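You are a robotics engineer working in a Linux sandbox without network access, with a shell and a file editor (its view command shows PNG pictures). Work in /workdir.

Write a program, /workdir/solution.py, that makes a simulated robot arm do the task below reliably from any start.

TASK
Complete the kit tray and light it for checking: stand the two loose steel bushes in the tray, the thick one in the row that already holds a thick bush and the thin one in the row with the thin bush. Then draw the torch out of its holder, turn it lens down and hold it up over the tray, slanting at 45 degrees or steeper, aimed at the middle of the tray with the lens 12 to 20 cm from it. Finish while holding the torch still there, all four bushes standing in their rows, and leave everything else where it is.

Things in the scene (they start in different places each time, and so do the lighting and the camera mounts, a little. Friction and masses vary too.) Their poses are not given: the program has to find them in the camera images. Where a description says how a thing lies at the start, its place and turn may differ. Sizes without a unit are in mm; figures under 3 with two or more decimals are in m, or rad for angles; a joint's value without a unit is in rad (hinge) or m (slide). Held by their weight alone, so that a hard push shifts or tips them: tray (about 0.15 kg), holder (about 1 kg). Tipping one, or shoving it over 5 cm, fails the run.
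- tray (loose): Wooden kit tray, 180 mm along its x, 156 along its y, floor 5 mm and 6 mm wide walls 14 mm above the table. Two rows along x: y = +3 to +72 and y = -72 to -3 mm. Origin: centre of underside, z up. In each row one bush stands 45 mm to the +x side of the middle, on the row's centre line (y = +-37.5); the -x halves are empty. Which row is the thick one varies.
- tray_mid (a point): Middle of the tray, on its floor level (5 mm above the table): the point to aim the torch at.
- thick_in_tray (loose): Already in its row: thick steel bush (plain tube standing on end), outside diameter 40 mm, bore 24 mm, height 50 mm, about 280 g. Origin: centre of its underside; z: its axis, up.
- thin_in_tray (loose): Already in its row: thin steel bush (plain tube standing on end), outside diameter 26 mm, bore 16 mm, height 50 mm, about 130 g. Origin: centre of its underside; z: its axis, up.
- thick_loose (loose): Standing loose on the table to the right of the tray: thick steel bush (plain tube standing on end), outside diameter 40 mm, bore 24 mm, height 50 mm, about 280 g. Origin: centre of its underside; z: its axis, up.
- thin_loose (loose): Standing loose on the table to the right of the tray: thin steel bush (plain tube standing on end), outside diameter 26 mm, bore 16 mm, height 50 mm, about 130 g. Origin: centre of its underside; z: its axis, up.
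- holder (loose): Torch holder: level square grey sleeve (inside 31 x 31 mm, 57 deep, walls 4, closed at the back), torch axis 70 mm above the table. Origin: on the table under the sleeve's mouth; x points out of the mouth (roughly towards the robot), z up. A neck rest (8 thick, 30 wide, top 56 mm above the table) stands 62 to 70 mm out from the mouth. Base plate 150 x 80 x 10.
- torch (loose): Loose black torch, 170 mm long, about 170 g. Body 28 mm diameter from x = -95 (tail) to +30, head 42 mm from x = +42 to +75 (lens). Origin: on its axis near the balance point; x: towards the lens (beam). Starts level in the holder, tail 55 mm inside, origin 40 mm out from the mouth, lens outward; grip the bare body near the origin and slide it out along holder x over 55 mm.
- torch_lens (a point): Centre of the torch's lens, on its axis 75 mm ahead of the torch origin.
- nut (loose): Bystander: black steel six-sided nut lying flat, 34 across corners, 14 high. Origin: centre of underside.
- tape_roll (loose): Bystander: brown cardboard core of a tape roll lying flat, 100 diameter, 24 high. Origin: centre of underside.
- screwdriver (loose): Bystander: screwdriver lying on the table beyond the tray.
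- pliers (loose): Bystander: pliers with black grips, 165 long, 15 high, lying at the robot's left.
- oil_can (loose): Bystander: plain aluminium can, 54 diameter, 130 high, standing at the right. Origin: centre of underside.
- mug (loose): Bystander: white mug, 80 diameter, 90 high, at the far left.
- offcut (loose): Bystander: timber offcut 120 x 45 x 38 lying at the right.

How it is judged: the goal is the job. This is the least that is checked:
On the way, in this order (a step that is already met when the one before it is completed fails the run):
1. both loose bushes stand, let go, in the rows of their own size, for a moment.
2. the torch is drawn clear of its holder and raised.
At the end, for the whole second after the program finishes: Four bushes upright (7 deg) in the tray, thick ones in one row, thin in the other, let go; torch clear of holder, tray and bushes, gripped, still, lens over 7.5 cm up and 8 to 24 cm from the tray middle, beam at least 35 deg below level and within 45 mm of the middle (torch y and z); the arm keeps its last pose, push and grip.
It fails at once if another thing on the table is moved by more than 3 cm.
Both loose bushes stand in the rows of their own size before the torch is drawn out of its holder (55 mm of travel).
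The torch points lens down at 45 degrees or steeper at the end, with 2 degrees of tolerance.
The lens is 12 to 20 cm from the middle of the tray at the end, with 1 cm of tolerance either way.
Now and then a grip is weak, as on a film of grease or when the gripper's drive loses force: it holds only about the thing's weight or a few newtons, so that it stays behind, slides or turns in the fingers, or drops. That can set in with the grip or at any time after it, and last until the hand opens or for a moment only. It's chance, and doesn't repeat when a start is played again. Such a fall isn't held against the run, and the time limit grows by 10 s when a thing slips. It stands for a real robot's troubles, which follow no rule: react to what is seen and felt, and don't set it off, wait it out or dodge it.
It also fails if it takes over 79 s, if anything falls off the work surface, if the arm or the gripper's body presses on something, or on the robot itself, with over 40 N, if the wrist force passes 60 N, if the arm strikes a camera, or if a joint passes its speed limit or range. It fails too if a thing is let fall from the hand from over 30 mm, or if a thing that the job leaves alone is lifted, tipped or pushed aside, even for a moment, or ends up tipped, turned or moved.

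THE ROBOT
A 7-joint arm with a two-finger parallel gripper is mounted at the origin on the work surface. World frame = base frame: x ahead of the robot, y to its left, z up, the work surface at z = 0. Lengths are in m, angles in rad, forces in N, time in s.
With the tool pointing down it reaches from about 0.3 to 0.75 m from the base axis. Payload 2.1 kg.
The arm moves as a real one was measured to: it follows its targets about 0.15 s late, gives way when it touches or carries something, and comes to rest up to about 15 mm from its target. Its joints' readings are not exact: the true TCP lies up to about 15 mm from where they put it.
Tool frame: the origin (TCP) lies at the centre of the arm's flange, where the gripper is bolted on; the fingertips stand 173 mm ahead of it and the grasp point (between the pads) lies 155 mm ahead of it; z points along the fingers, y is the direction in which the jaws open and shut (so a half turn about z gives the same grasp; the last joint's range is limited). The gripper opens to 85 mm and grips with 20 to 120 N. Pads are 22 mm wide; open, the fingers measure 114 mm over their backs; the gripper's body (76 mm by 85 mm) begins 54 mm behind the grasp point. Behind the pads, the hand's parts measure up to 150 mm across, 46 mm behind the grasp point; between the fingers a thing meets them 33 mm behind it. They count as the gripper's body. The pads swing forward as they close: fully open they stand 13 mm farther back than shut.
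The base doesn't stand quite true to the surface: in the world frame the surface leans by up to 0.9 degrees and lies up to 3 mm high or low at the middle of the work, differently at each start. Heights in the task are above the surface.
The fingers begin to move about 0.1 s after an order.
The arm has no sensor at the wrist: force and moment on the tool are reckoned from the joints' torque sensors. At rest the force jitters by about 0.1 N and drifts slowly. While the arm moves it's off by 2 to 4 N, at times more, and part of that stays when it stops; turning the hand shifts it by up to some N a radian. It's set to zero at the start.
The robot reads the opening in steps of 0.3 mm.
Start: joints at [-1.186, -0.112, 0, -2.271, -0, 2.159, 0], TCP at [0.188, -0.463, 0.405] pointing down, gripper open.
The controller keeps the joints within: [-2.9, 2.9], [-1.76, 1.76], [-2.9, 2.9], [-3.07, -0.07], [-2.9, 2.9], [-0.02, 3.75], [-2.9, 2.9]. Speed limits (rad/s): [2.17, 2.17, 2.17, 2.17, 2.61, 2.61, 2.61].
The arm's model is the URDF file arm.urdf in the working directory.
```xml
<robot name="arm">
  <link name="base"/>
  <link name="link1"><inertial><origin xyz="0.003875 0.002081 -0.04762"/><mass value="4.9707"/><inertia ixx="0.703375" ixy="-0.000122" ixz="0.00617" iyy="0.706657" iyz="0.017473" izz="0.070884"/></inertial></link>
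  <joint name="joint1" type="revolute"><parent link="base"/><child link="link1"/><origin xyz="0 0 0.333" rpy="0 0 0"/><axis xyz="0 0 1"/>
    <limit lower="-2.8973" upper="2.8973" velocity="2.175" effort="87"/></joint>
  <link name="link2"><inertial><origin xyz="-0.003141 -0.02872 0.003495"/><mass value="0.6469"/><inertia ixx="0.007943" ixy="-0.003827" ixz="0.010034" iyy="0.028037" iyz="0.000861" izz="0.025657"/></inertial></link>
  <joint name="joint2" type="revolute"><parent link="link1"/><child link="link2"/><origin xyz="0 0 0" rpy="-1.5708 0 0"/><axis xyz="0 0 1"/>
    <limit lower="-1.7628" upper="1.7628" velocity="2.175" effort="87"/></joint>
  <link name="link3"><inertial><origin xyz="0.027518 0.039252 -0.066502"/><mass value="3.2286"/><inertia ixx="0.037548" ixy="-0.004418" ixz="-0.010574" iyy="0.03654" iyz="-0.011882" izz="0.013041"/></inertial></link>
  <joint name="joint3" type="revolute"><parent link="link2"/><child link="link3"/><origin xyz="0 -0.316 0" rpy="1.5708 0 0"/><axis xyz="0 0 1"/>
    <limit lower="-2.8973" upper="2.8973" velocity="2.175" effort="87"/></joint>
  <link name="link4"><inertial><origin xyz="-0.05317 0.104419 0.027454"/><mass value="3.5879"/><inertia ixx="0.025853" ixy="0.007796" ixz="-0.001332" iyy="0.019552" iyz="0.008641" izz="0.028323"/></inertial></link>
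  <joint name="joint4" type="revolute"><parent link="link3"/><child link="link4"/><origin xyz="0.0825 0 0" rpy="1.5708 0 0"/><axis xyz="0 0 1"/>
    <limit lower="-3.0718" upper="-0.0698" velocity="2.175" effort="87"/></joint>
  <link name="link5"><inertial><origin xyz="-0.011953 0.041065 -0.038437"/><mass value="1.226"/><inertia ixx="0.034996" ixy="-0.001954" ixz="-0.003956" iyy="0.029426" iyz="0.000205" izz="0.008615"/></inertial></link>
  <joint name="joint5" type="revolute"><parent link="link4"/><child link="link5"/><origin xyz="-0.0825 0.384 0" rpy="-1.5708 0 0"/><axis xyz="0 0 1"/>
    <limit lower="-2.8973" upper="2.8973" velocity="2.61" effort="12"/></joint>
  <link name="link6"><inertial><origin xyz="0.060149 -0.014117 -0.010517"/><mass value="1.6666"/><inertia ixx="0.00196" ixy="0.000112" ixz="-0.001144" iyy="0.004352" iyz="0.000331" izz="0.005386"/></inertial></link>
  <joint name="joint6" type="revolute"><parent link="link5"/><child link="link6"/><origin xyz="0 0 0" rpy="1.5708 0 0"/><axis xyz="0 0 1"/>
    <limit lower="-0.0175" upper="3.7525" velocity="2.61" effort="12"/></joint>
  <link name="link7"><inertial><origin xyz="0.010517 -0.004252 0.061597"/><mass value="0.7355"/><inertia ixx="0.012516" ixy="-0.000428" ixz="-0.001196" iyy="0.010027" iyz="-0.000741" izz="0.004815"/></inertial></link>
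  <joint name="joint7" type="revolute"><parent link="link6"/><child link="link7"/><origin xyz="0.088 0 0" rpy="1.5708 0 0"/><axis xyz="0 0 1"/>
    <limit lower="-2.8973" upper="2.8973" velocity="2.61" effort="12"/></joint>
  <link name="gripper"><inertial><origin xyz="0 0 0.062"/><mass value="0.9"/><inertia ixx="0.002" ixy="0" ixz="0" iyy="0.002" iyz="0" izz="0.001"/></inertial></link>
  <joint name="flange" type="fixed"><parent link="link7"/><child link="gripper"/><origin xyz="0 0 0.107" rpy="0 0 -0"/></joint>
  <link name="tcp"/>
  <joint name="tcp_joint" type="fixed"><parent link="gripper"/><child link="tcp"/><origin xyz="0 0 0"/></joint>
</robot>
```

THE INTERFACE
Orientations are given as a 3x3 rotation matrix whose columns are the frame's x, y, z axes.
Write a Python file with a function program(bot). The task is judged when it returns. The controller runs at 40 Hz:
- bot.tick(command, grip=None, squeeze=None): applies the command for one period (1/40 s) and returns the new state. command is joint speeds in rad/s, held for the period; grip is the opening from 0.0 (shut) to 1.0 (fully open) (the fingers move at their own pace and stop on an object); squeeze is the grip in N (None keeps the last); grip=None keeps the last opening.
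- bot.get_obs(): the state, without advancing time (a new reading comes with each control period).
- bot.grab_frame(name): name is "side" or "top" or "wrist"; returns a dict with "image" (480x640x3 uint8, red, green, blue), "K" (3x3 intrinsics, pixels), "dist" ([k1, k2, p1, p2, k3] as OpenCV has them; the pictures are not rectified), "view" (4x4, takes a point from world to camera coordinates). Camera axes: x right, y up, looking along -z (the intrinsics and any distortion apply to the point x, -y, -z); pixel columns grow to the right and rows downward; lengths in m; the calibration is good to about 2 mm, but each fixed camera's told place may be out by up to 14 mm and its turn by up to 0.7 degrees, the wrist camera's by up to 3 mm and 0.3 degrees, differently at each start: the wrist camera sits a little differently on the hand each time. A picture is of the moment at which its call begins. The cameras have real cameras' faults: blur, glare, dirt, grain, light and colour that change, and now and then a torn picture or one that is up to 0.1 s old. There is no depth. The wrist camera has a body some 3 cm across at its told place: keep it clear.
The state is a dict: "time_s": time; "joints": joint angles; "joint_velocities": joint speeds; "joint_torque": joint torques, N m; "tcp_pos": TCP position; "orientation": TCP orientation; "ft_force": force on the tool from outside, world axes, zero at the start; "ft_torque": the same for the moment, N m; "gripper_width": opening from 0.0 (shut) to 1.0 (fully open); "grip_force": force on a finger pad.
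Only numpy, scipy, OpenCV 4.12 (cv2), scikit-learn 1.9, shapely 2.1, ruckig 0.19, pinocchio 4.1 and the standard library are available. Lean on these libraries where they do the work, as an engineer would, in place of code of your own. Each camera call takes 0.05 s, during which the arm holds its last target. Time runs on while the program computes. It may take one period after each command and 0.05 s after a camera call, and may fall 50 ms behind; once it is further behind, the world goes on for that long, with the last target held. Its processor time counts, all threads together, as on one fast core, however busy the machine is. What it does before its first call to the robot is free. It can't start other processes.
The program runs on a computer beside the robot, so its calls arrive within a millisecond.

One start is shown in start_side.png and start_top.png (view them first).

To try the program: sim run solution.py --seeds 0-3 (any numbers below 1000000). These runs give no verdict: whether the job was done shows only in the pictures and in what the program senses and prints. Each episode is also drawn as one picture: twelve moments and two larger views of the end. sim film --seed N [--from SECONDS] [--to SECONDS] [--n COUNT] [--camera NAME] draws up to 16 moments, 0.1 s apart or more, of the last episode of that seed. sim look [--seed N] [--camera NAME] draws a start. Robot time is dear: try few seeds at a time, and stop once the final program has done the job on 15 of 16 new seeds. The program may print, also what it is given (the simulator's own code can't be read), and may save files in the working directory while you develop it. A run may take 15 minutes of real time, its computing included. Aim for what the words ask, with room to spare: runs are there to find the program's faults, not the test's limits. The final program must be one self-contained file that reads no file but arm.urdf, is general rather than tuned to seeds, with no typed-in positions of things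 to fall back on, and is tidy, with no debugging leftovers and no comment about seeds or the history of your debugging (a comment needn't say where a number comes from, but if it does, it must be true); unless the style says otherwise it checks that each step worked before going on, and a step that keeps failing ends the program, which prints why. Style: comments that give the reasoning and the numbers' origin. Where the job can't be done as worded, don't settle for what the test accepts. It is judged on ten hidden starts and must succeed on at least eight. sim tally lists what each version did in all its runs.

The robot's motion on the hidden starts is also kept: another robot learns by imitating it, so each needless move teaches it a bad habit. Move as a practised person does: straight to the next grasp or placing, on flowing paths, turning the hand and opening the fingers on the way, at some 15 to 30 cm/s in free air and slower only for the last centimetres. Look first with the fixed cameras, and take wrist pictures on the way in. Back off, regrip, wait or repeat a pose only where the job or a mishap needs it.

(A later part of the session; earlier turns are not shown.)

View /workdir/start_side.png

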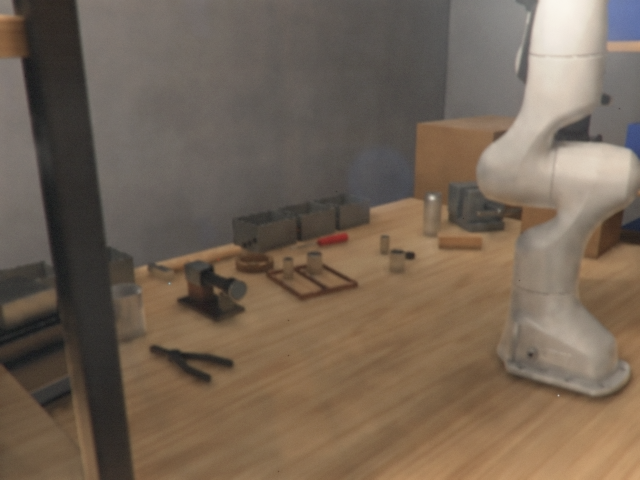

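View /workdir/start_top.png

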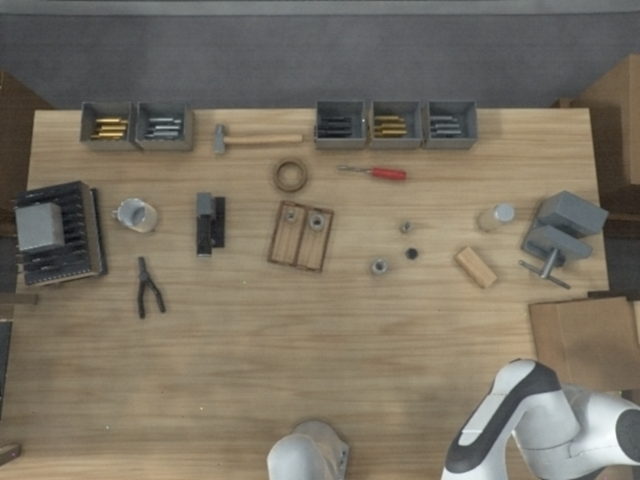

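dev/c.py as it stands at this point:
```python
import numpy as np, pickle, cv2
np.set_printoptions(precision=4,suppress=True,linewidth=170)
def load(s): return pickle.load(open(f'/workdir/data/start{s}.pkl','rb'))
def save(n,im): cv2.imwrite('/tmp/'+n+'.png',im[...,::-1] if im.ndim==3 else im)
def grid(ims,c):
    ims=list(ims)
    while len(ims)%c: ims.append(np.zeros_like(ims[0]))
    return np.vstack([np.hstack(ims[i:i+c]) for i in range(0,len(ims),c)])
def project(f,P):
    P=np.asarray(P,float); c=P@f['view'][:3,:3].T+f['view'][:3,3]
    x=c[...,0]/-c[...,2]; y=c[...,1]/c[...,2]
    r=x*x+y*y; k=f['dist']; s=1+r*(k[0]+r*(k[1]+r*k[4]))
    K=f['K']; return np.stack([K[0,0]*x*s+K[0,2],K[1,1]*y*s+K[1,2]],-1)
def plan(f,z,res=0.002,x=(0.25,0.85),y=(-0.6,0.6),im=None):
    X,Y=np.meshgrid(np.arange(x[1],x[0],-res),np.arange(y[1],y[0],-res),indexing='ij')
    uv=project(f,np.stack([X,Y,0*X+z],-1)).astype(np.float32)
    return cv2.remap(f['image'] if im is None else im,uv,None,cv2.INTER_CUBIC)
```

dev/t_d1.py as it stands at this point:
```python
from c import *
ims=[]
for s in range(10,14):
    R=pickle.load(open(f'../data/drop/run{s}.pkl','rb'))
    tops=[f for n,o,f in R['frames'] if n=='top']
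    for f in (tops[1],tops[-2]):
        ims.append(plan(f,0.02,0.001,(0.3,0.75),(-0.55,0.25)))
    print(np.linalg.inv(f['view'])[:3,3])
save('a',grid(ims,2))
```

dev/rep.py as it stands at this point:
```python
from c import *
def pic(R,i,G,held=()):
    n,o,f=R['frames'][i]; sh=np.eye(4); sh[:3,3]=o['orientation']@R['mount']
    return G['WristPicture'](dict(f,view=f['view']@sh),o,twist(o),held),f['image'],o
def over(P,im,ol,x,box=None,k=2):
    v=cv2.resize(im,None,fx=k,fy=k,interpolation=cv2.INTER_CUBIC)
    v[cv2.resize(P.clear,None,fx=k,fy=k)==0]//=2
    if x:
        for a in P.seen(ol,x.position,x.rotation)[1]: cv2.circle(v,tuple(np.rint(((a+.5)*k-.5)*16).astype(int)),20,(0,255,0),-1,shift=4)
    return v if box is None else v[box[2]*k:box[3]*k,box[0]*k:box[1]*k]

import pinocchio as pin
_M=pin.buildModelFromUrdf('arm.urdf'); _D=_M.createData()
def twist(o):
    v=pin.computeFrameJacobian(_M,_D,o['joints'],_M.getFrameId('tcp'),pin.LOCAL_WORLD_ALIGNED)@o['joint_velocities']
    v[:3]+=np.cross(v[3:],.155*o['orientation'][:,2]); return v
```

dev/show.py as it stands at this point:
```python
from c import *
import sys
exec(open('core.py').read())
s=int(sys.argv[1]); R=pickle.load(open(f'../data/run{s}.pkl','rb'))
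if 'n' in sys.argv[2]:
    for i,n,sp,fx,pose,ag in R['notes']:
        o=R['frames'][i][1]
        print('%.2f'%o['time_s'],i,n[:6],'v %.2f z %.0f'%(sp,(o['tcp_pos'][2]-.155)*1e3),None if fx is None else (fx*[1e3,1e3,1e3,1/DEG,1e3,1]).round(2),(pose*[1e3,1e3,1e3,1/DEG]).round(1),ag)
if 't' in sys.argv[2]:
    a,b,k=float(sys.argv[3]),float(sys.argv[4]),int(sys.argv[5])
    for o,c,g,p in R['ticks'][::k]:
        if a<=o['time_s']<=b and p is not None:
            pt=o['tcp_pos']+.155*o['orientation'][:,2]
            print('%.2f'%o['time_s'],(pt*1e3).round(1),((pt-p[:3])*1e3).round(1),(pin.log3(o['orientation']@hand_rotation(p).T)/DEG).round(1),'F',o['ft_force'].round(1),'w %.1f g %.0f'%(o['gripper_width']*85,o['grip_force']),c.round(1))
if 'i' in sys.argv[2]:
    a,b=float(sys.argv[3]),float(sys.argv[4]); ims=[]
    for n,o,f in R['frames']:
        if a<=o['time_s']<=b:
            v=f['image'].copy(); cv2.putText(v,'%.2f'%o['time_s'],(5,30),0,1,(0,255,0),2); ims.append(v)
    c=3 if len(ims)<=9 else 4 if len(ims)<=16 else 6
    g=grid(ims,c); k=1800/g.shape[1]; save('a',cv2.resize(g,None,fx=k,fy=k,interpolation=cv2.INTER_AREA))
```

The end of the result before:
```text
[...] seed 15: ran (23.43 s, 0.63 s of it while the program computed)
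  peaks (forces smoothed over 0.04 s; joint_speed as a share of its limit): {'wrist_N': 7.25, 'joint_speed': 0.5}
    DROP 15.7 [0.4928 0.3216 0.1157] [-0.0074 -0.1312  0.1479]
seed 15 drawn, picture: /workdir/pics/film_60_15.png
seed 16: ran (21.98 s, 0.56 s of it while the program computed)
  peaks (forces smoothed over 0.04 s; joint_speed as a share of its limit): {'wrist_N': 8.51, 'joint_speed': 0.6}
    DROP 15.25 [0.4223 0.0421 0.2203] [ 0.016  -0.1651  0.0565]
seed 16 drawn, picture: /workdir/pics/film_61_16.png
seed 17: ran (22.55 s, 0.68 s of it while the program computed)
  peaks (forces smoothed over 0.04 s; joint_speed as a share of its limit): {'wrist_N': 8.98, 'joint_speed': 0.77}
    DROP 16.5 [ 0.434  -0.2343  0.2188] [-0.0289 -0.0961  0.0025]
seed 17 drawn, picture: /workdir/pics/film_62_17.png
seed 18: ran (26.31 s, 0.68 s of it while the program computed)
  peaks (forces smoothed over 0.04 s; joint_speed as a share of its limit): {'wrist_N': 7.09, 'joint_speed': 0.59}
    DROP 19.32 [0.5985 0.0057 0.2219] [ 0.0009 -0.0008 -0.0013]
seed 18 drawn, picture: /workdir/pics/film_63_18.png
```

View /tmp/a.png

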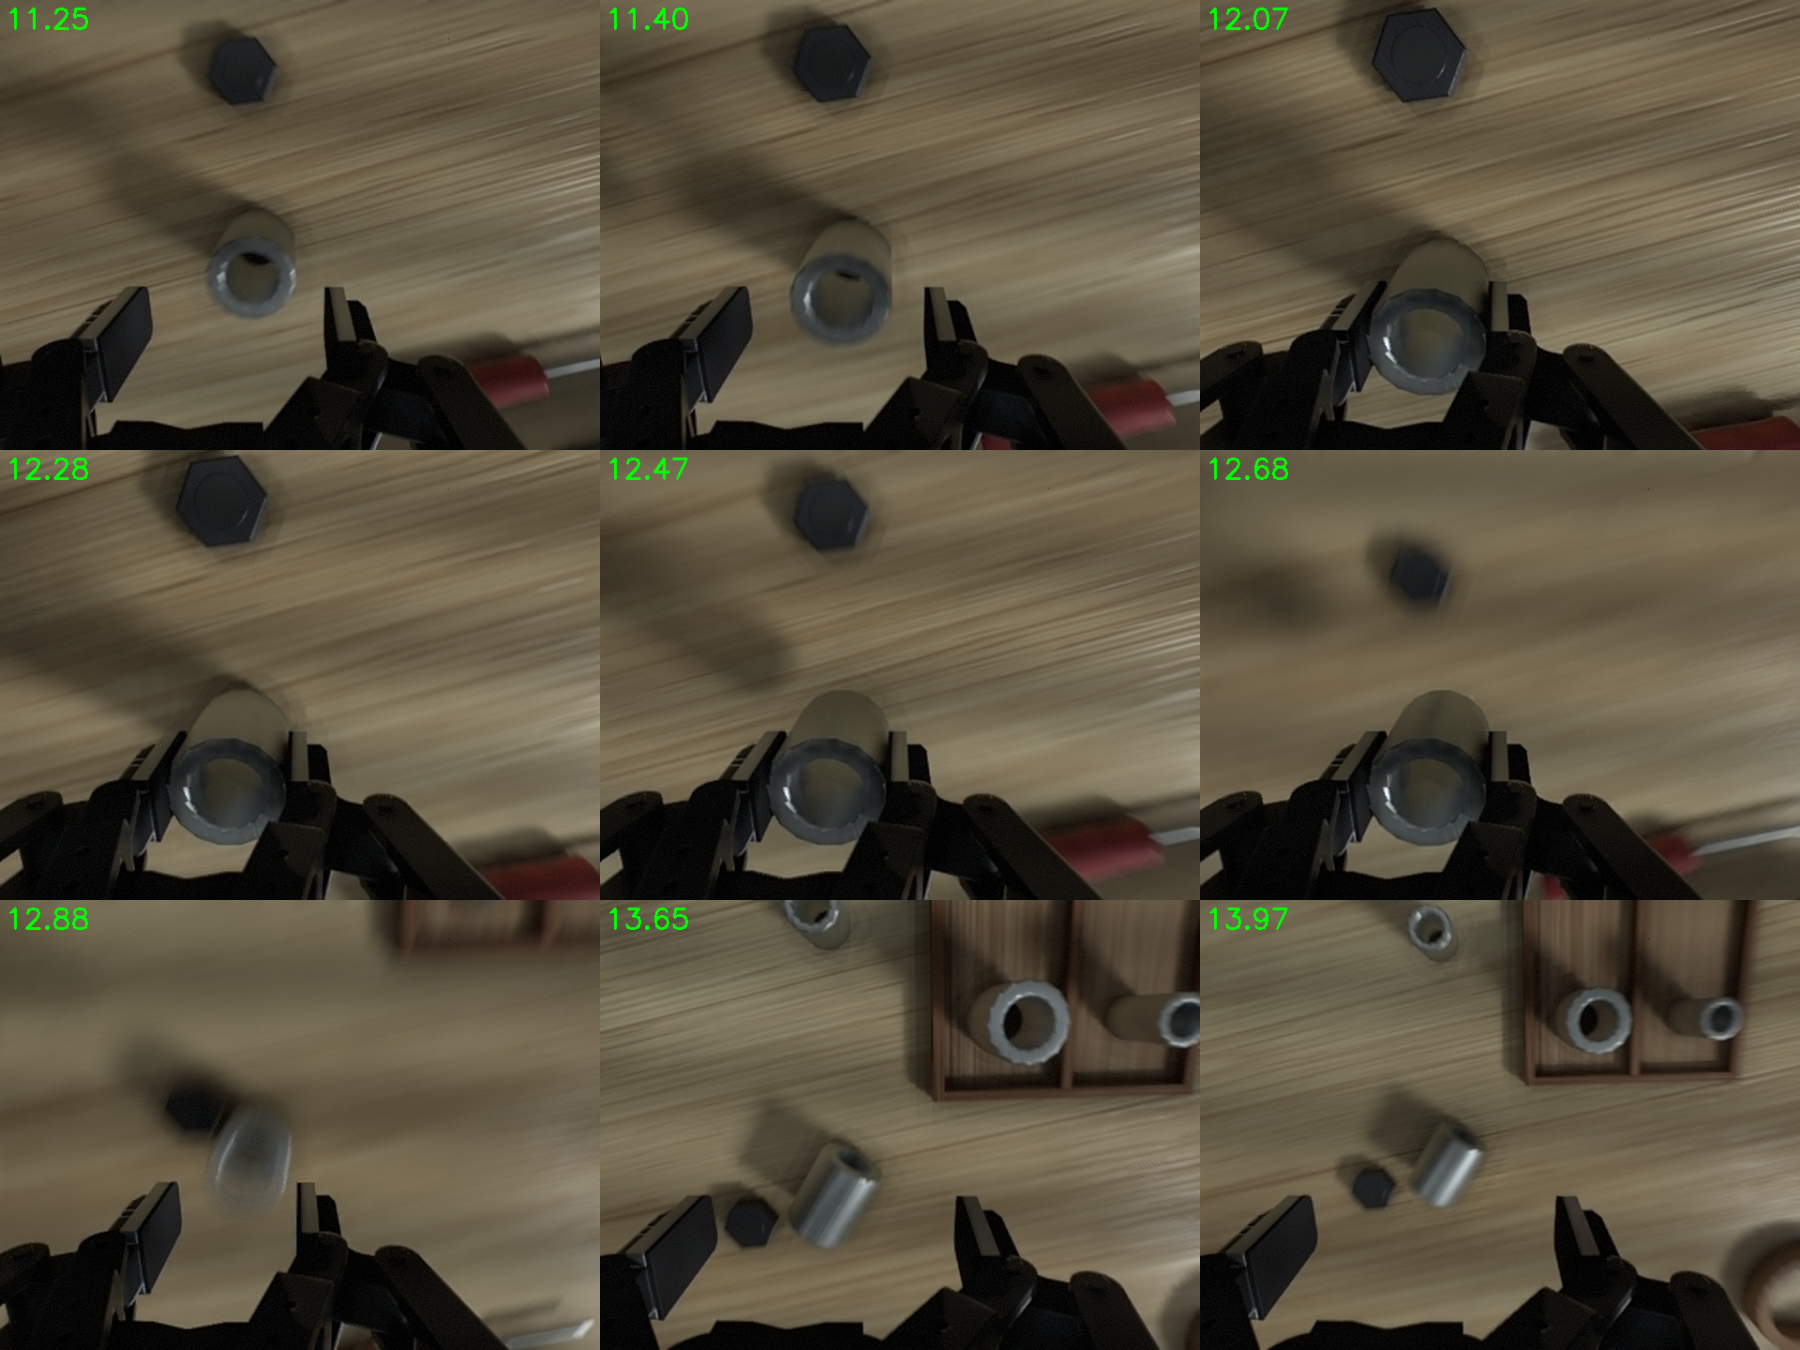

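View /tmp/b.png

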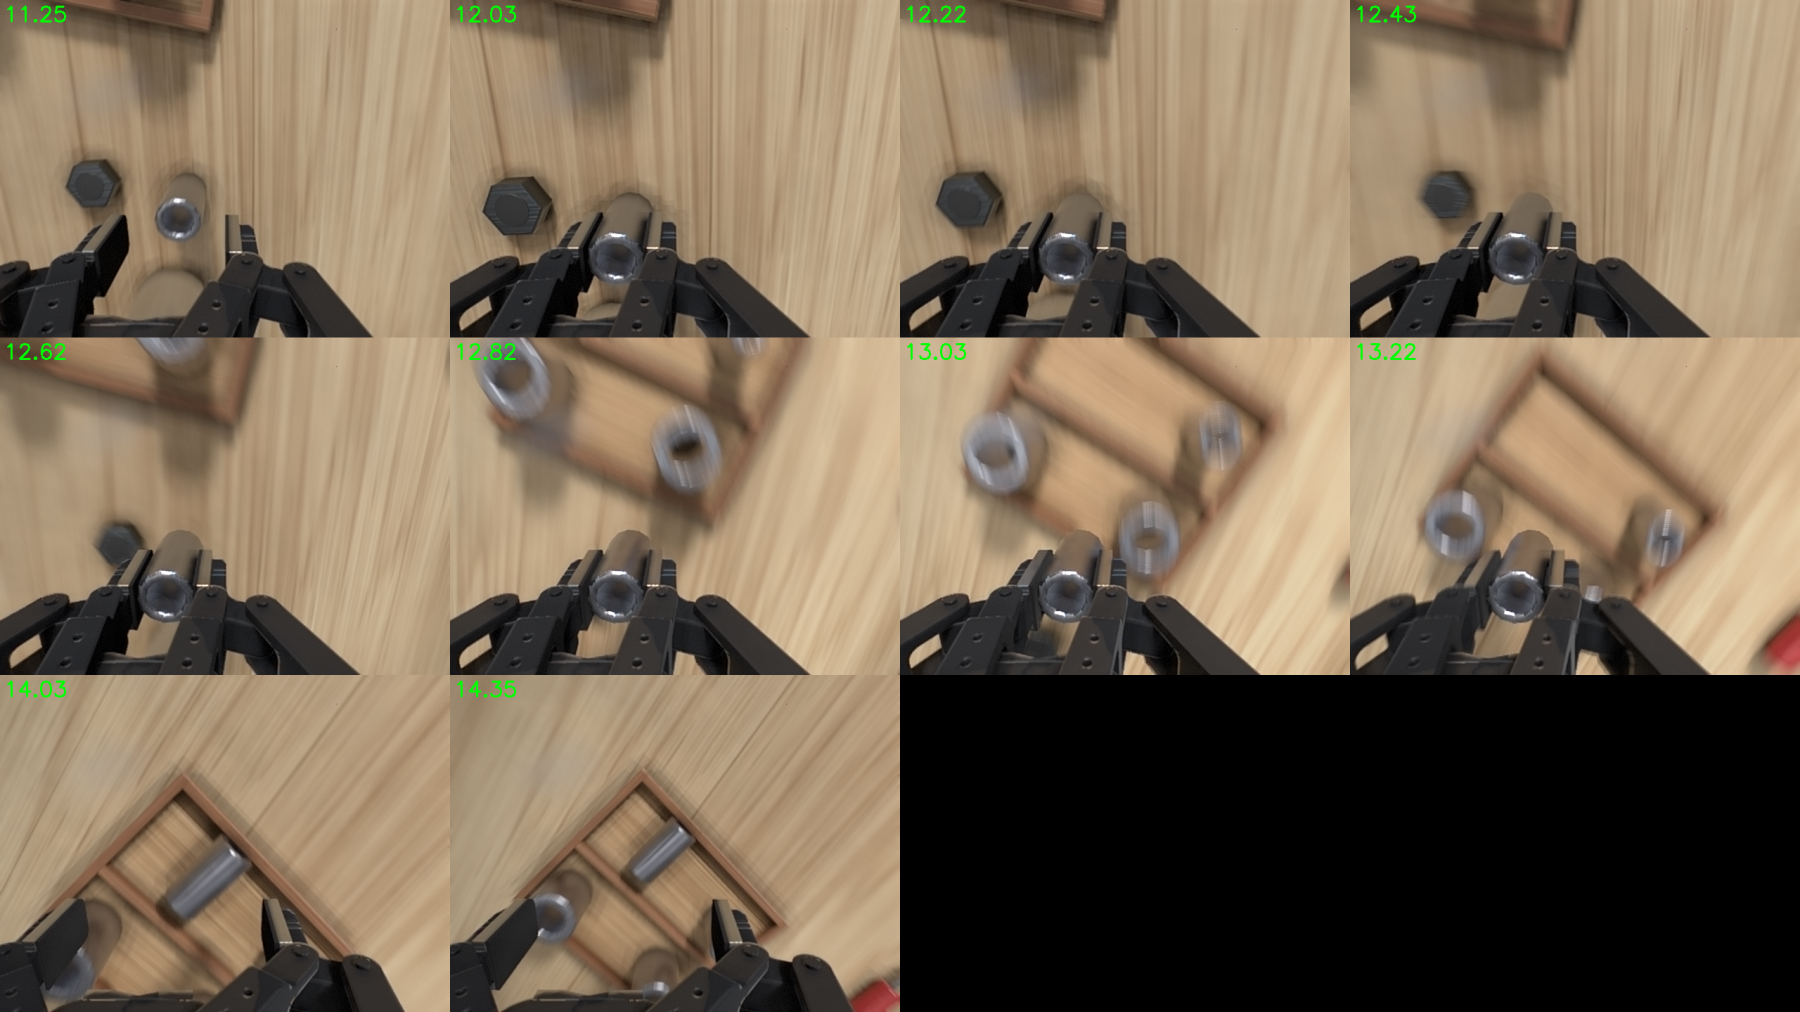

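```bash
cd /workdir/dev; cat > t_d1.py <<'E'
from c import *
ims=[]
for s in range(14,19):
    R=pickle.load(open(f'../data/drop/run{s}.pkl','rb'))
    tops=[f for n,o,f in R['frames'] if n=='top']
    ims.append(plan(tops[-2],0.02,0.00125,(0.2,0.8),(-0.5,0.6)))
    w=[f for n,o,f in R['frames'] if n=='wrist']
    ims[-1]=np.hstack([ims[-1][:480,:880],w[-1]['image']])
g=grid(ims,1); save('a',cv2.resize(g,None,fx=.85,fy=.85,interpolation=cv2.INTER_AREA))
E
python3 t_d1.py; sim tally | tail -3
```

View /tmp/a.png

```text
version 8, dev/try.py: 4 runs, on seeds 10-13; peak wrist force 6 N, highest fall 38 mm, largest shift of a thing to be left alone 0 mm
version 9, dev/try.py: 5 runs, on seeds 14-18; peak wrist force 9 N, highest fall 121 mm, largest shift of a thing to be left alone 3 mm
The program as it stands hasn't run.
```

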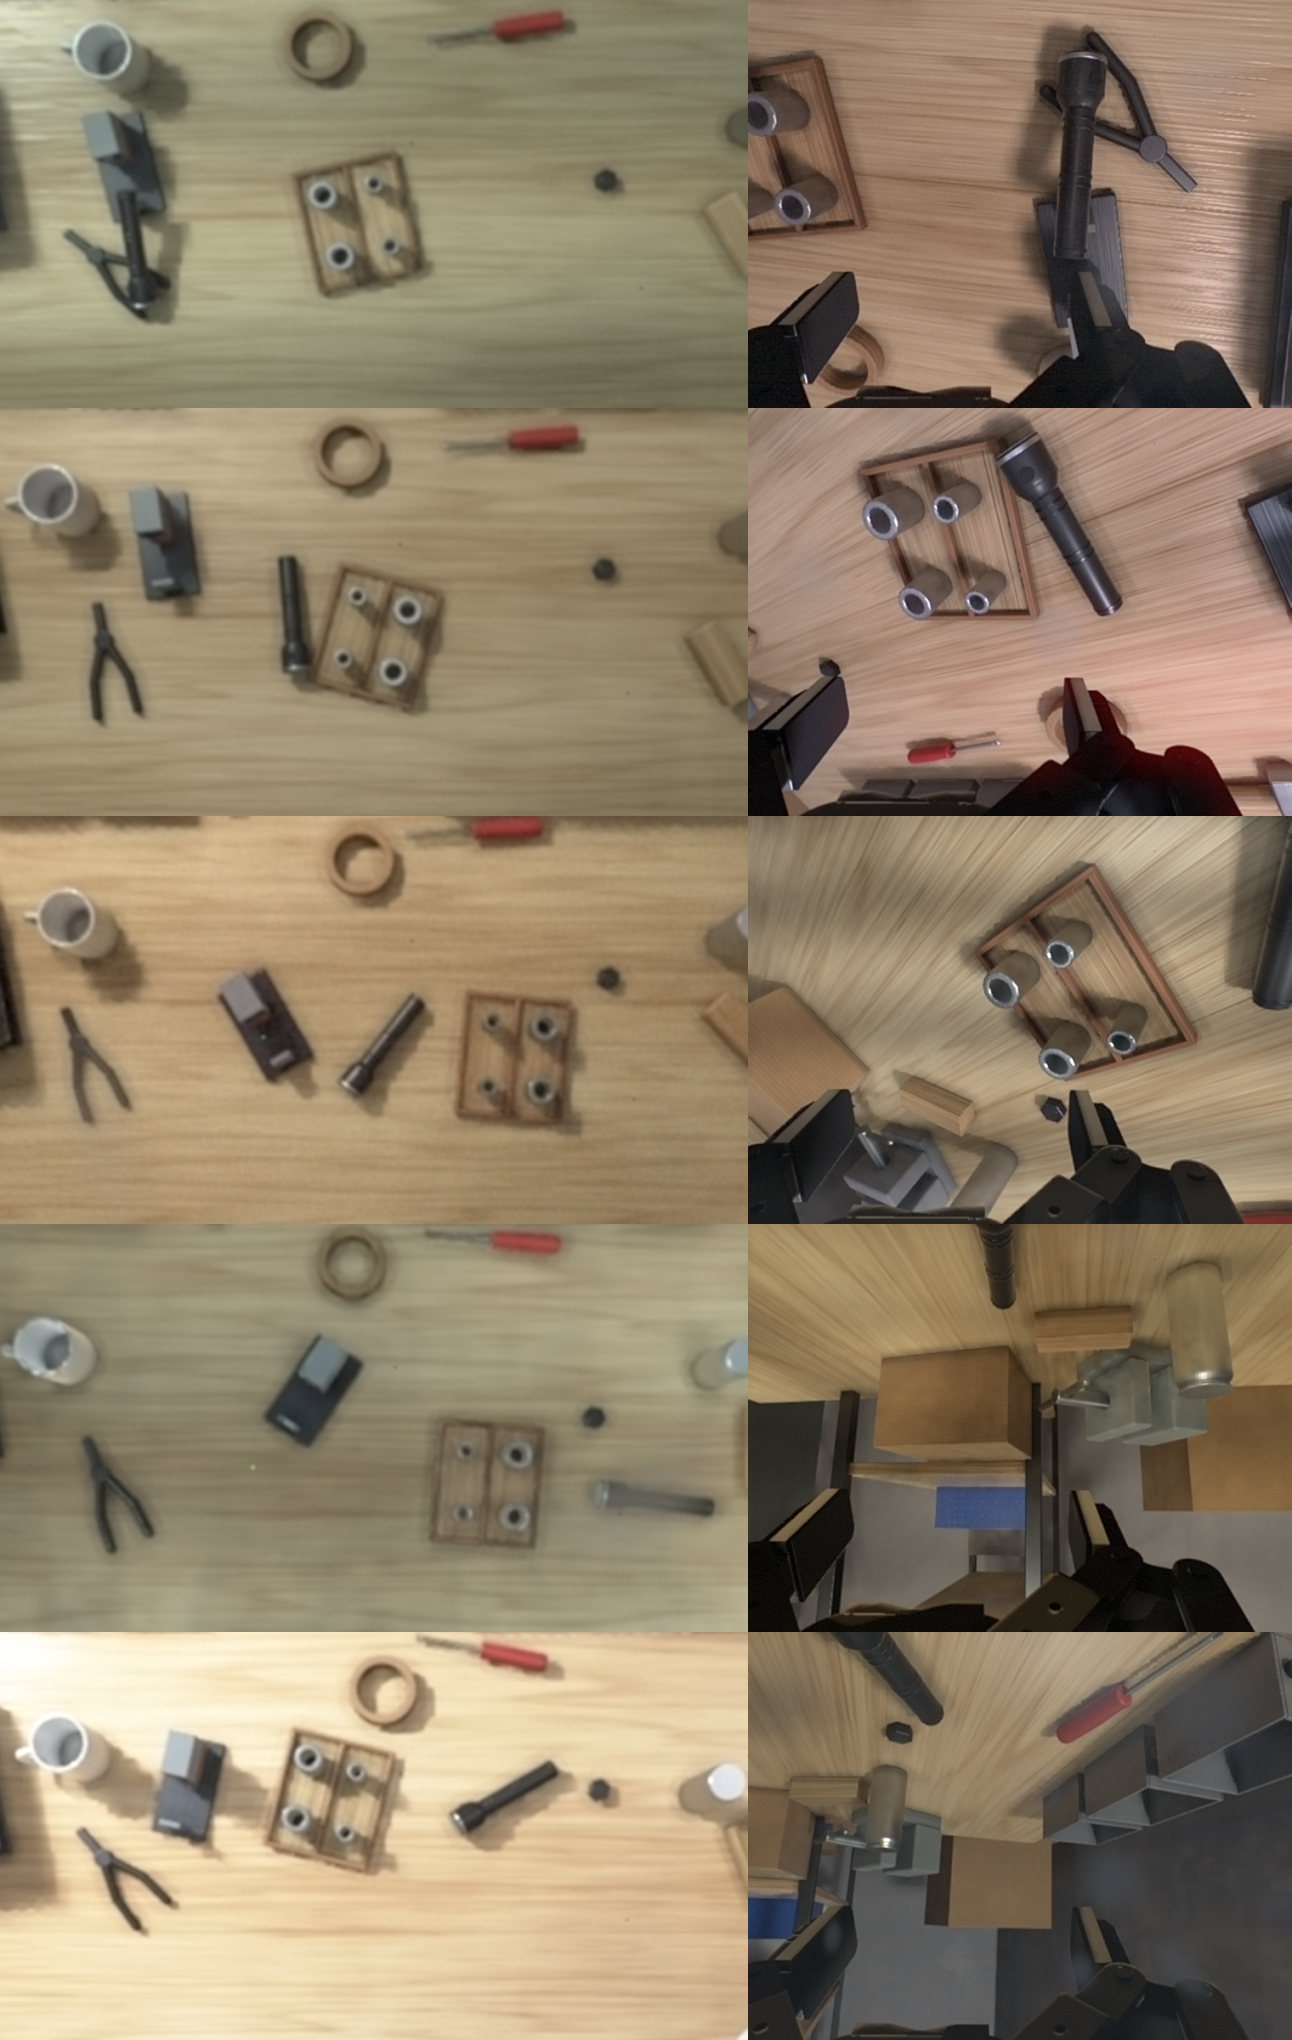

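```bash
cd /workdir/dev; cat > t_weak.py <<'E'
from c import *
import glob,sys
for p in sys.argv[1:] or sorted(glob.glob('../data/run*.pkl')):
    R=pickle.load(open(p,'rb')); out=[]; held=False
    for o,c,g,pl in R['ticks']:
        if g is None or g>0:
            if held: out.append('%.1f-%.1f f%.0f w%.1f/%.1f'%(t0,o['time_s'],min(fs),min(ws),max(ws)))
            held=False; continue
        if not held and o['grip_force']>45: held=True; t0=o['time_s']; fs=[]; ws=[]
        if held: fs.append(o['grip_force']); ws.append(o['gripper_width']*85)
    if held: out.append('%.1f-end f%.0f w%.1f/%.1f'%(t0,min(fs),min(ws),max(ws)))
    print(p,' | '.join(out))
E
python3 t_weak.py
cat > t_hand.py <<'E'
from rep import *
exec(open('core.py').read())
ims=[]
for s in (2,3,4,5,17,18):
    R=pickle.load(open(f'../data/run{s}.pkl','rb'))
    idx=[i for i,(n,o,f) in enumerate(R['frames']) if n=='wrist' and 24<o['gripper_width']*85<27 and o['time_s']>12.5 and o['grip_force']>40]
    for i in (idx[0],idx[4],idx[len(idx)//2+1],idx[-1]):
        ims.append(R['frames'][i][2]['image'][40:440,100:420])
save('a',grid(ims,6))
E
python3 t_hand.py
```

View /tmp/a.png

```text
../data/run0.pkl 
../data/run1.pkl 
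../data/run10.pkl 3.6-4.8 f61 w37.8/37.8 | 11.9-13.1 f59 w24.0/24.0 | 22.3-end f59 w25.9/25.9
../data/run11.pkl 3.4-4.3 f60 w38.1/38.1 | 10.6-11.9 f59 w24.0/24.0 | 21.0-end f59 w25.6/25.6
../data/run12.pkl 3.1-4.5 f59 w24.6/24.6 | 11.9-12.7 f60 w38.1/38.1 | 21.8-end f59 w25.6/25.6
../data/run13.pkl 4.3-5.0 f59 w24.6/24.6 | 11.9-12.6 f61 w38.1/38.1 | 22.2-end f60 w25.6/25.6
../data/run14.pkl 3.3-6.0 f47 w24.0/24.6 | 9.1-12.3 f57 w37.8/38.1 | 15.9-16.7 f60 w25.6/25.6
../data/run15.pkl 3.1-6.1 f59 w24.6/24.6 | 9.3-11.8 f60 w38.4/38.4 | 15.3-16.5 f59 w25.6/25.6
../data/run16.pkl 3.0-5.2 f60 w38.4/38.4 | 8.1-10.7 f59 w25.0/25.0 | 14.0-16.0 f59 w25.6/25.6
../data/run17.pkl 4.0-6.4 f58 w37.8/38.1 | 8.7-11.0 f59 w24.0/24.0 | 14.2-17.3 f59 w25.9/25.9
../data/run18.pkl 4.1-6.7 f28 w24.0/24.3 | 10.0-13.3 f60 w38.8/38.8 | 16.2-20.2 f59 w25.6/25.6
../data/run2.pkl 3.1-5.3 f60 w38.8/38.8 | 7.9-10.1 f59 w24.6/24.6 | 14.2-end f59 w25.6/25.6
../data/run3.pkl 3.8-7.0 f61 w38.4/38.4 | 9.6-11.7 f59 w25.0/25.0 | 15.5-end f59 w25.6/25.6
../data/run4.pkl 3.6-6.3 f60 w38.4/38.4 | 9.6-12.7 f59 w24.6/24.6 | 15.6-end f59 w25.6/25.6
../data/run5.pkl 3.1-6.1 f60 w38.8/38.8 | 9.1-11.6 f59 w24.3/24.3 | 14.8-end f30 w25.6/26.6
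../data/run6.pkl 3.2-6.3 f60 w38.4/38.4 | 9.8-12.0 f59 w24.0/24.3 | 15.4-end f59 w25.6/25.6
../data/run7.pkl 3.4-6.2 f16 w24.0/24.6 | 9.2-11.7 f60 w38.4/38.4 | 15.8-end f60 w25.6/25.6
../data/run8.pkl 3.4-5.9 f60 w38.4/38.4 | 9.0-12.1 f0 w0.0/24.6 | 15.8-end f59 w25.6/25.6
../data/run9.pkl 3.4-6.3 f59 w25.0/25.0 | 9.4-11.1 f61 w38.4/38.4 | 15.0-end f59 w25.6/25.6
```

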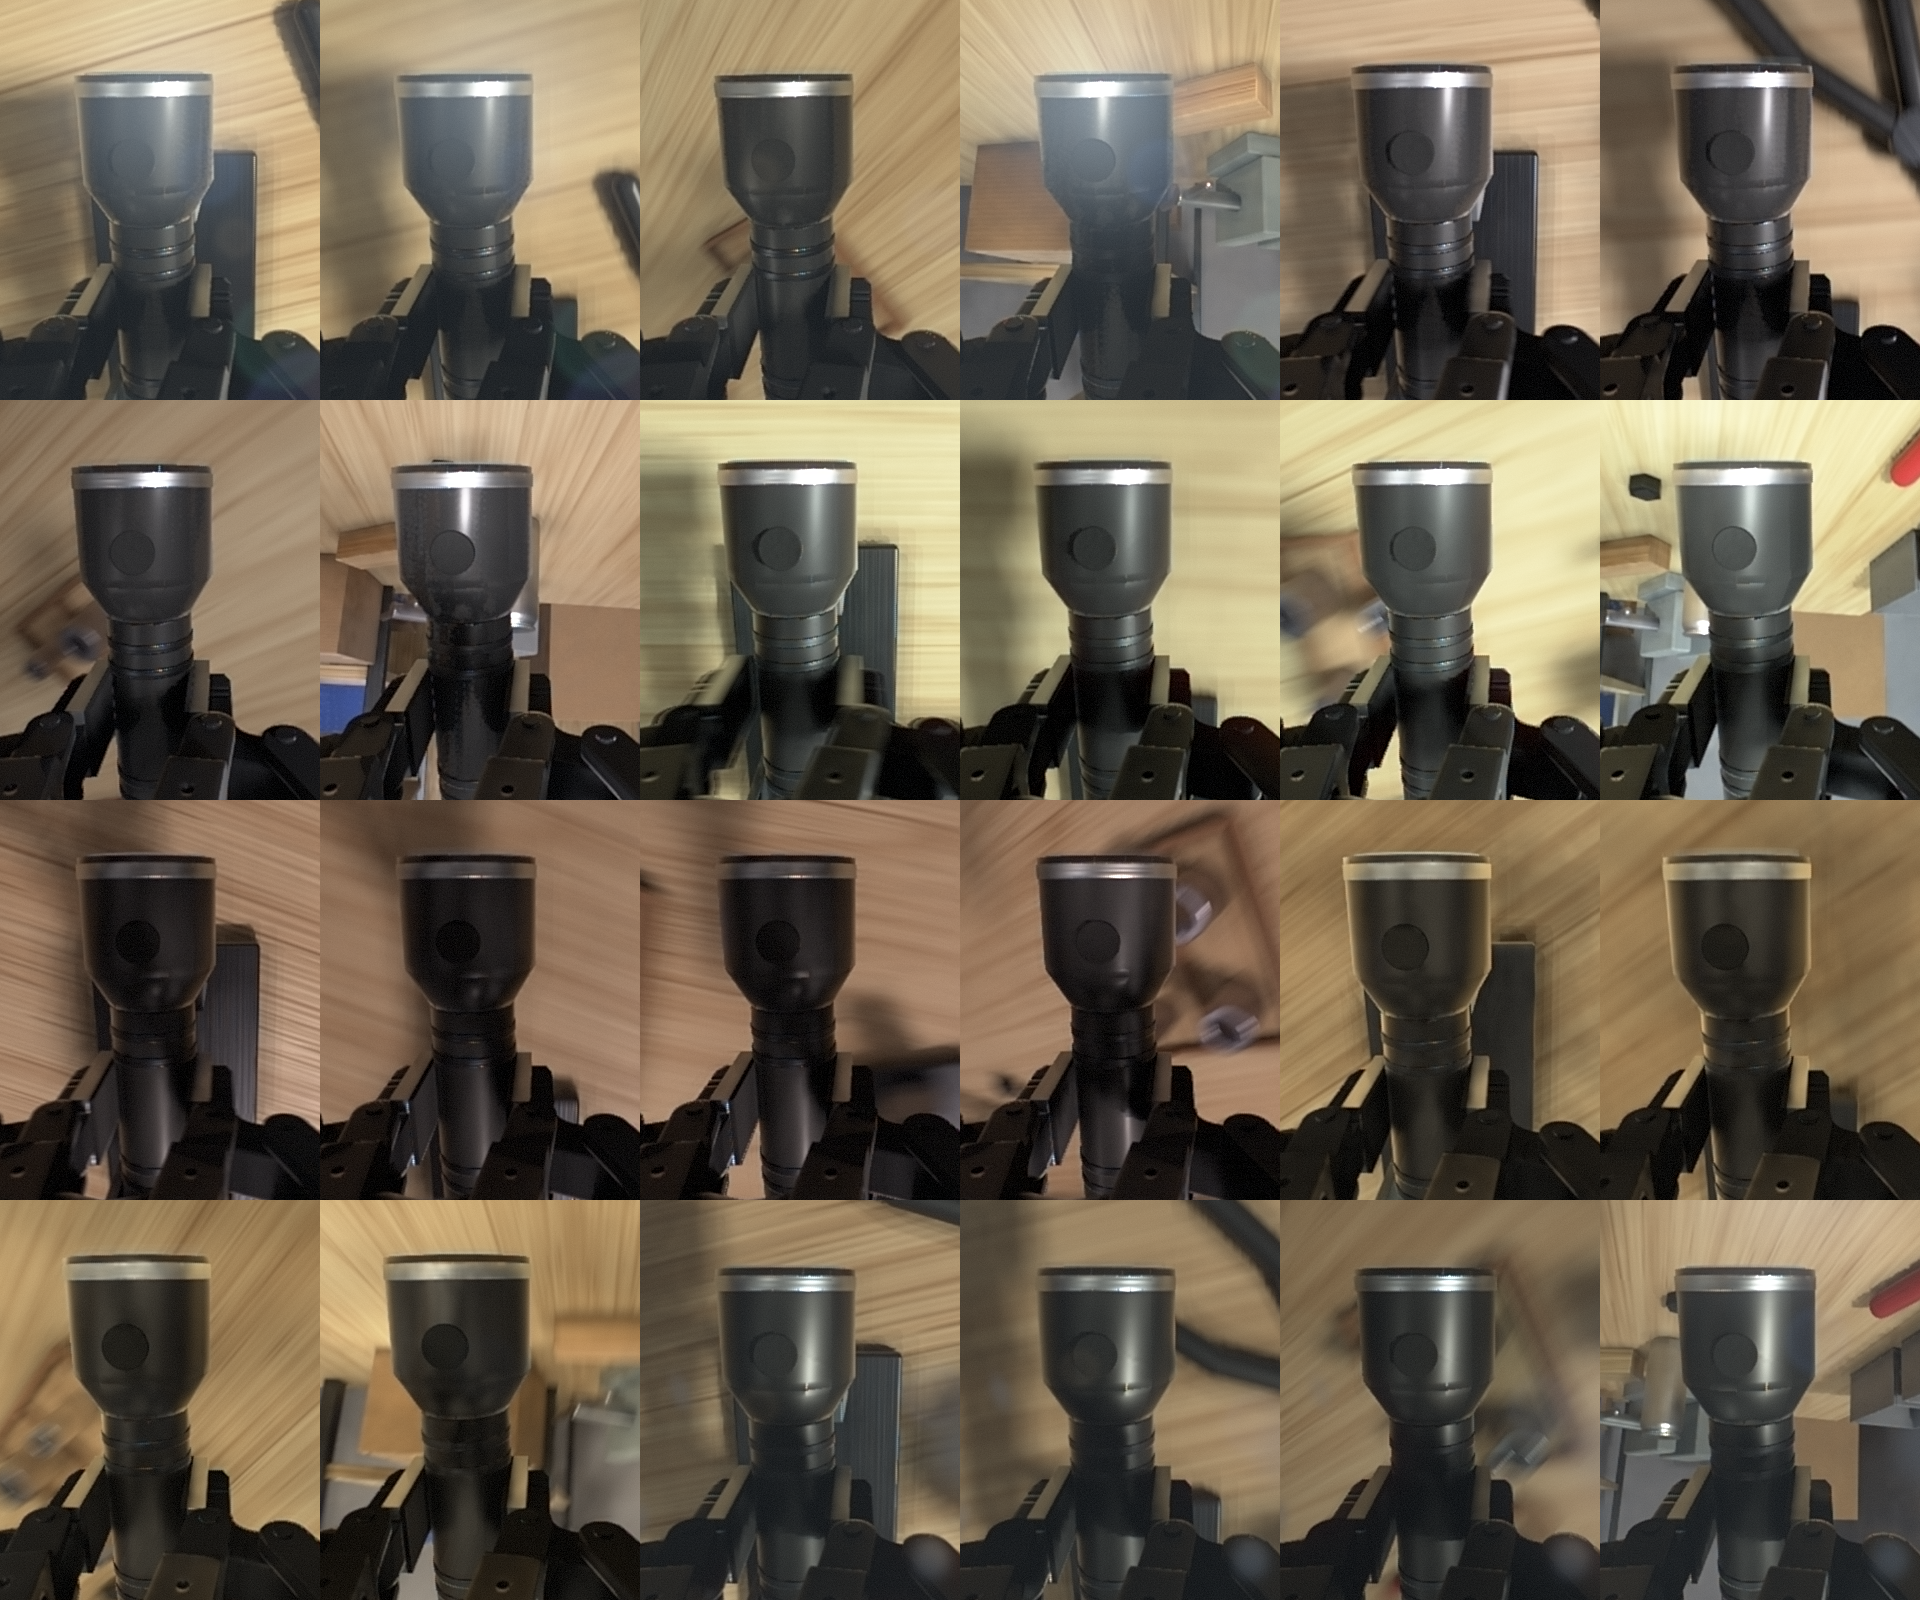

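```bash
cd /workdir/dev; cat > t_w2.py <<'E'
from c import *
for s,a,b in ((14,3.2,6),(18,4,6.7),(5,14.6,21),(7,3.3,6.2),(8,8.9,9.9)):
    R=pickle.load(open(f'../data/run{s}.pkl','rb'))
    print(s,' '.join('%.2f:%.0f/%.1f'%(o['time_s'],o['grip_force'],o['gripper_width']*85) for o,c,g,p in R['ticks'] if a<o['time_s']<b and (abs(o['grip_force']-60)>3 or o['time_s']<a+.35)))
E
python3 t_w2.py
```

```text
14 3.21:0/36.8 3.23:0/33.2 3.26:0/29.2 3.28:17/25.6 3.31:59/24.6 3.33:59/24.6 3.36:59/24.6 3.38:59/24.6 3.41:59/24.6 3.43:59/24.6 3.46:58/24.0 3.53:63/24.0 3.73:49/24.0 3.76:48/24.0 3.78:48/24.0 3.81:48/24.0 3.83:48/24.0 3.86:48/24.0 3.93:48/24.0 3.96:48/24.0 3.98:48/24.0 4.01:48/24.0 4.03:48/24.0 4.06:48/24.0 4.13:48/24.0 4.16:48/24.0 4.18:48/24.0 4.21:48/24.0 4.23:48/24.0 4.26:48/24.0 4.33:48/24.0 4.36:48/24.0 4.38:48/24.0 4.41:48/24.0 4.43:48/24.0 4.46:48/24.0 4.53:48/24.0 4.56:48/24.0 4.58:48/24.0 4.61:48/24.0 4.63:48/24.0 4.66:48/24.0 4.73:48/24.0 4.76:48/24.0 4.78:48/24.0 4.81:48/24.0 4.83:48/24.0 4.86:48/24.0 4.93:48/24.0 4.96:48/24.0 4.98:48/24.0 5.01:48/24.0 5.03:48/24.0 5.06:48/24.0 5.13:48/24.0 5.16:48/24.0 5.18:48/24.0 5.21:48/24.0 5.23:48/24.0 5.26:48/24.0 5.33:48/24.0 5.36:48/24.0 5.38:48/24.0 5.41:48/24.0 5.43:48/24.0 5.46:48/24.0 5.53:48/24.0 5.56:48/24.0 5.58:48/24.0 5.61:48/24.0 5.63:48/24.0 5.66:48/24.0 5.68:48/24.0 5.71:48/24.0 5.73:48/24.0 5.76:48/24.0 5.78:48/24.0 5.81:48/24.0 5.83:48/24.0 5.86:48/24.0 5.88:48/24.0 5.91:48/24.0 5.93:48/24.0 5.96:47/24.3 5.98:47/24.3
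18 4.01:0/36.8 4.03:0/33.2 4.06:0/29.2 4.08:1/25.6 4.11:59/24.0 4.13:59/24.0 4.16:59/24.0 4.18:59/24.0 4.21:59/24.0 4.23:59/24.0 4.26:59/24.0 4.33:63/24.0 4.36:50/24.0 4.38:35/24.3 4.41:31/24.3 4.43:29/24.3 4.46:28/24.3 4.53:28/24.3 4.56:28/24.3 4.58:28/24.3 4.61:28/24.3 4.63:28/24.3 4.66:28/24.3 4.73:28/24.3 4.76:28/24.3 4.78:28/24.3 4.81:28/24.3 4.83:28/24.3 4.86:28/24.3 4.93:28/24.3 4.96:28/24.3 4.98:28/24.3 5.01:28/24.3 5.03:28/24.3 5.06:28/24.3 5.13:28/24.3 5.16:28/24.3 5.18:28/24.3 5.21:28/24.3 5.23:28/24.3 5.26:28/24.3 5.33:28/24.3 5.36:28/24.3 5.38:28/24.3 5.41:28/24.3 5.43:28/24.3 5.46:28/24.3 5.53:28/24.3 5.56:28/24.3 5.58:28/24.3 5.61:28/24.3 5.63:28/24.3 5.66:28/24.3 5.73:28/24.3 5.76:28/24.3 5.78:28/24.3 5.81:28/24.3 5.83:28/24.3 5.86:28/24.3 5.93:28/24.3 5.96:28/24.3 5.98:28/24.3 6.01:28/24.3 6.03:28/24.3 6.06:28/24.3 6.13:28/24.3 6.16:28/24.3 6.18:28/24.3 6.21:28/24.3 6.23:28/24.3 6.26:28/24.3 6.28:28/24.3 6.31:28/24.3 6.33:28/24.3 6.36:28/24.3 6.38:28/24.3 6.41:28/24.3 6.43:28/24.3 6.46:28/24.3 6.48:28/24.3 6.51:28/24.3 6.53:28/24.3 6.56:28/24.3 6.58:28/24.3 6.61:28/24.3 6.63:28/24.3 6.66:28/24.3 6.68:28/24.3
5 14.62:0/47.3 14.64:0/43.4 14.67:0/39.7 14.69:0/35.8 14.72:0/32.2 14.74:0/28.6 14.77:62/25.6 14.79:59/25.6 14.87:59/25.6 14.89:59/25.6 14.92:59/25.6 14.94:59/25.6 16.99:35/26.6 17.02:35/26.6 17.04:31/26.6 17.07:31/26.6 17.14:30/26.6 17.17:30/26.6 17.19:30/26.6 17.22:30/26.6 17.24:30/26.6 17.27:30/26.6 17.29:30/26.6 17.32:30/26.6 17.39:30/26.6 17.42:30/26.6 17.44:30/26.6 17.47:30/26.6 17.49:30/26.6 17.52:30/26.6 17.54:30/26.6 17.57:30/26.6 17.64:30/26.6 17.67:30/26.6 17.69:30/26.6 17.72:30/26.6 17.74:30/26.6 17.77:30/26.6 17.79:30/26.6 17.82:30/26.6 17.89:30/26.6 17.92:30/26.6 17.94:30/26.6 17.97:30/26.6 17.99:30/26.6 18.02:30/26.6 18.04:30/26.6 18.07:30/26.6 18.14:30/26.6 18.17:30/26.6 18.19:30/26.6
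7 3.33:0/33.2 3.35:0/29.2 3.38:0/25.6 3.40:59/24.0 3.42:59/24.0 3.50:59/24.0 3.52:59/24.0 3.55:59/24.0 3.58:59/24.0 3.60:59/24.0 3.62:44/24.3 3.65:24/24.6 3.67:19/24.6 3.70:17/24.6 3.73:17/24.6 3.75:17/24.6 3.77:16/24.6 3.85:16/24.6 3.88:16/24.6 3.90:16/24.6 3.92:16/24.6 3.95:16/24.6 4.03:16/24.6 4.05:16/24.6 4.08:16/24.6 4.10:16/24.6 4.12:16/24.6 4.20:16/24.6 4.22:16/24.6 4.25:16/24.6 4.28:16/24.6 4.30:16/24.6 4.38:16/24.6 4.40:16/24.6 4.42:16/24.6 4.45:16/24.6 4.47:16/24.6 4.55:16/24.6 4.58:16/24.6 4.60:16/24.6 4.62:16/24.6 4.65:16/24.6 4.72:16/24.6 4.75:16/24.6 4.78:16/24.6 4.80:16/24.6 4.83:16/24.6 4.90:16/24.6 4.92:16/24.6 4.95:16/24.6 4.97:16/24.6 5.00:16/24.6 5.08:16/24.6 5.10:16/24.6 5.12:16/24.6 5.15:16/24.6 5.17:16/24.6 5.25:16/24.6 5.28:16/24.6 5.30:16/24.6 5.33:16/24.6 5.35:16/24.6 5.42:16/24.6 5.45:16/24.6 5.47:16/24.6 5.50:16/24.6 5.53:16/24.6 5.60:16/24.6 5.62:16/24.6 5.65:16/24.6 5.67:16/24.6 5.70:16/24.6 5.78:16/24.6 5.80:16/24.6 5.83:16/24.6 5.85:16/24.6 5.88:16/24.6 5.95:16/24.6 5.97:16/24.6 6.00:16/24.6 6.03:16/24.6 6.05:16/24.6 6.08:16/24.6 6.10:16/24.6
8 8.91:0/33.2 8.93:1/29.2 8.96:11/25.6 8.98:59/24.6 9.01:59/24.6 9.08:59/24.6 9.11:59/24.6 9.13:59/24.6 9.16:66/24.0 9.18:67/24.0 9.21:67/24.0 9.23:31/24.3 9.26:15/24.6 9.28:11/24.6 9.36:8/24.6 9.38:7/24.6 9.41:6/24.6 9.43:5/24.6 9.46:5/24.6 9.53:7/24.3 9.56:0/21.3 9.58:0/17.4 9.61:0/13.5 9.63:0/9.5 9.71:0/0.3 9.73:0/0.0 9.76:0/0.0 9.78:0/0.0 9.81:0/0.0 9.88:0/0.0
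```

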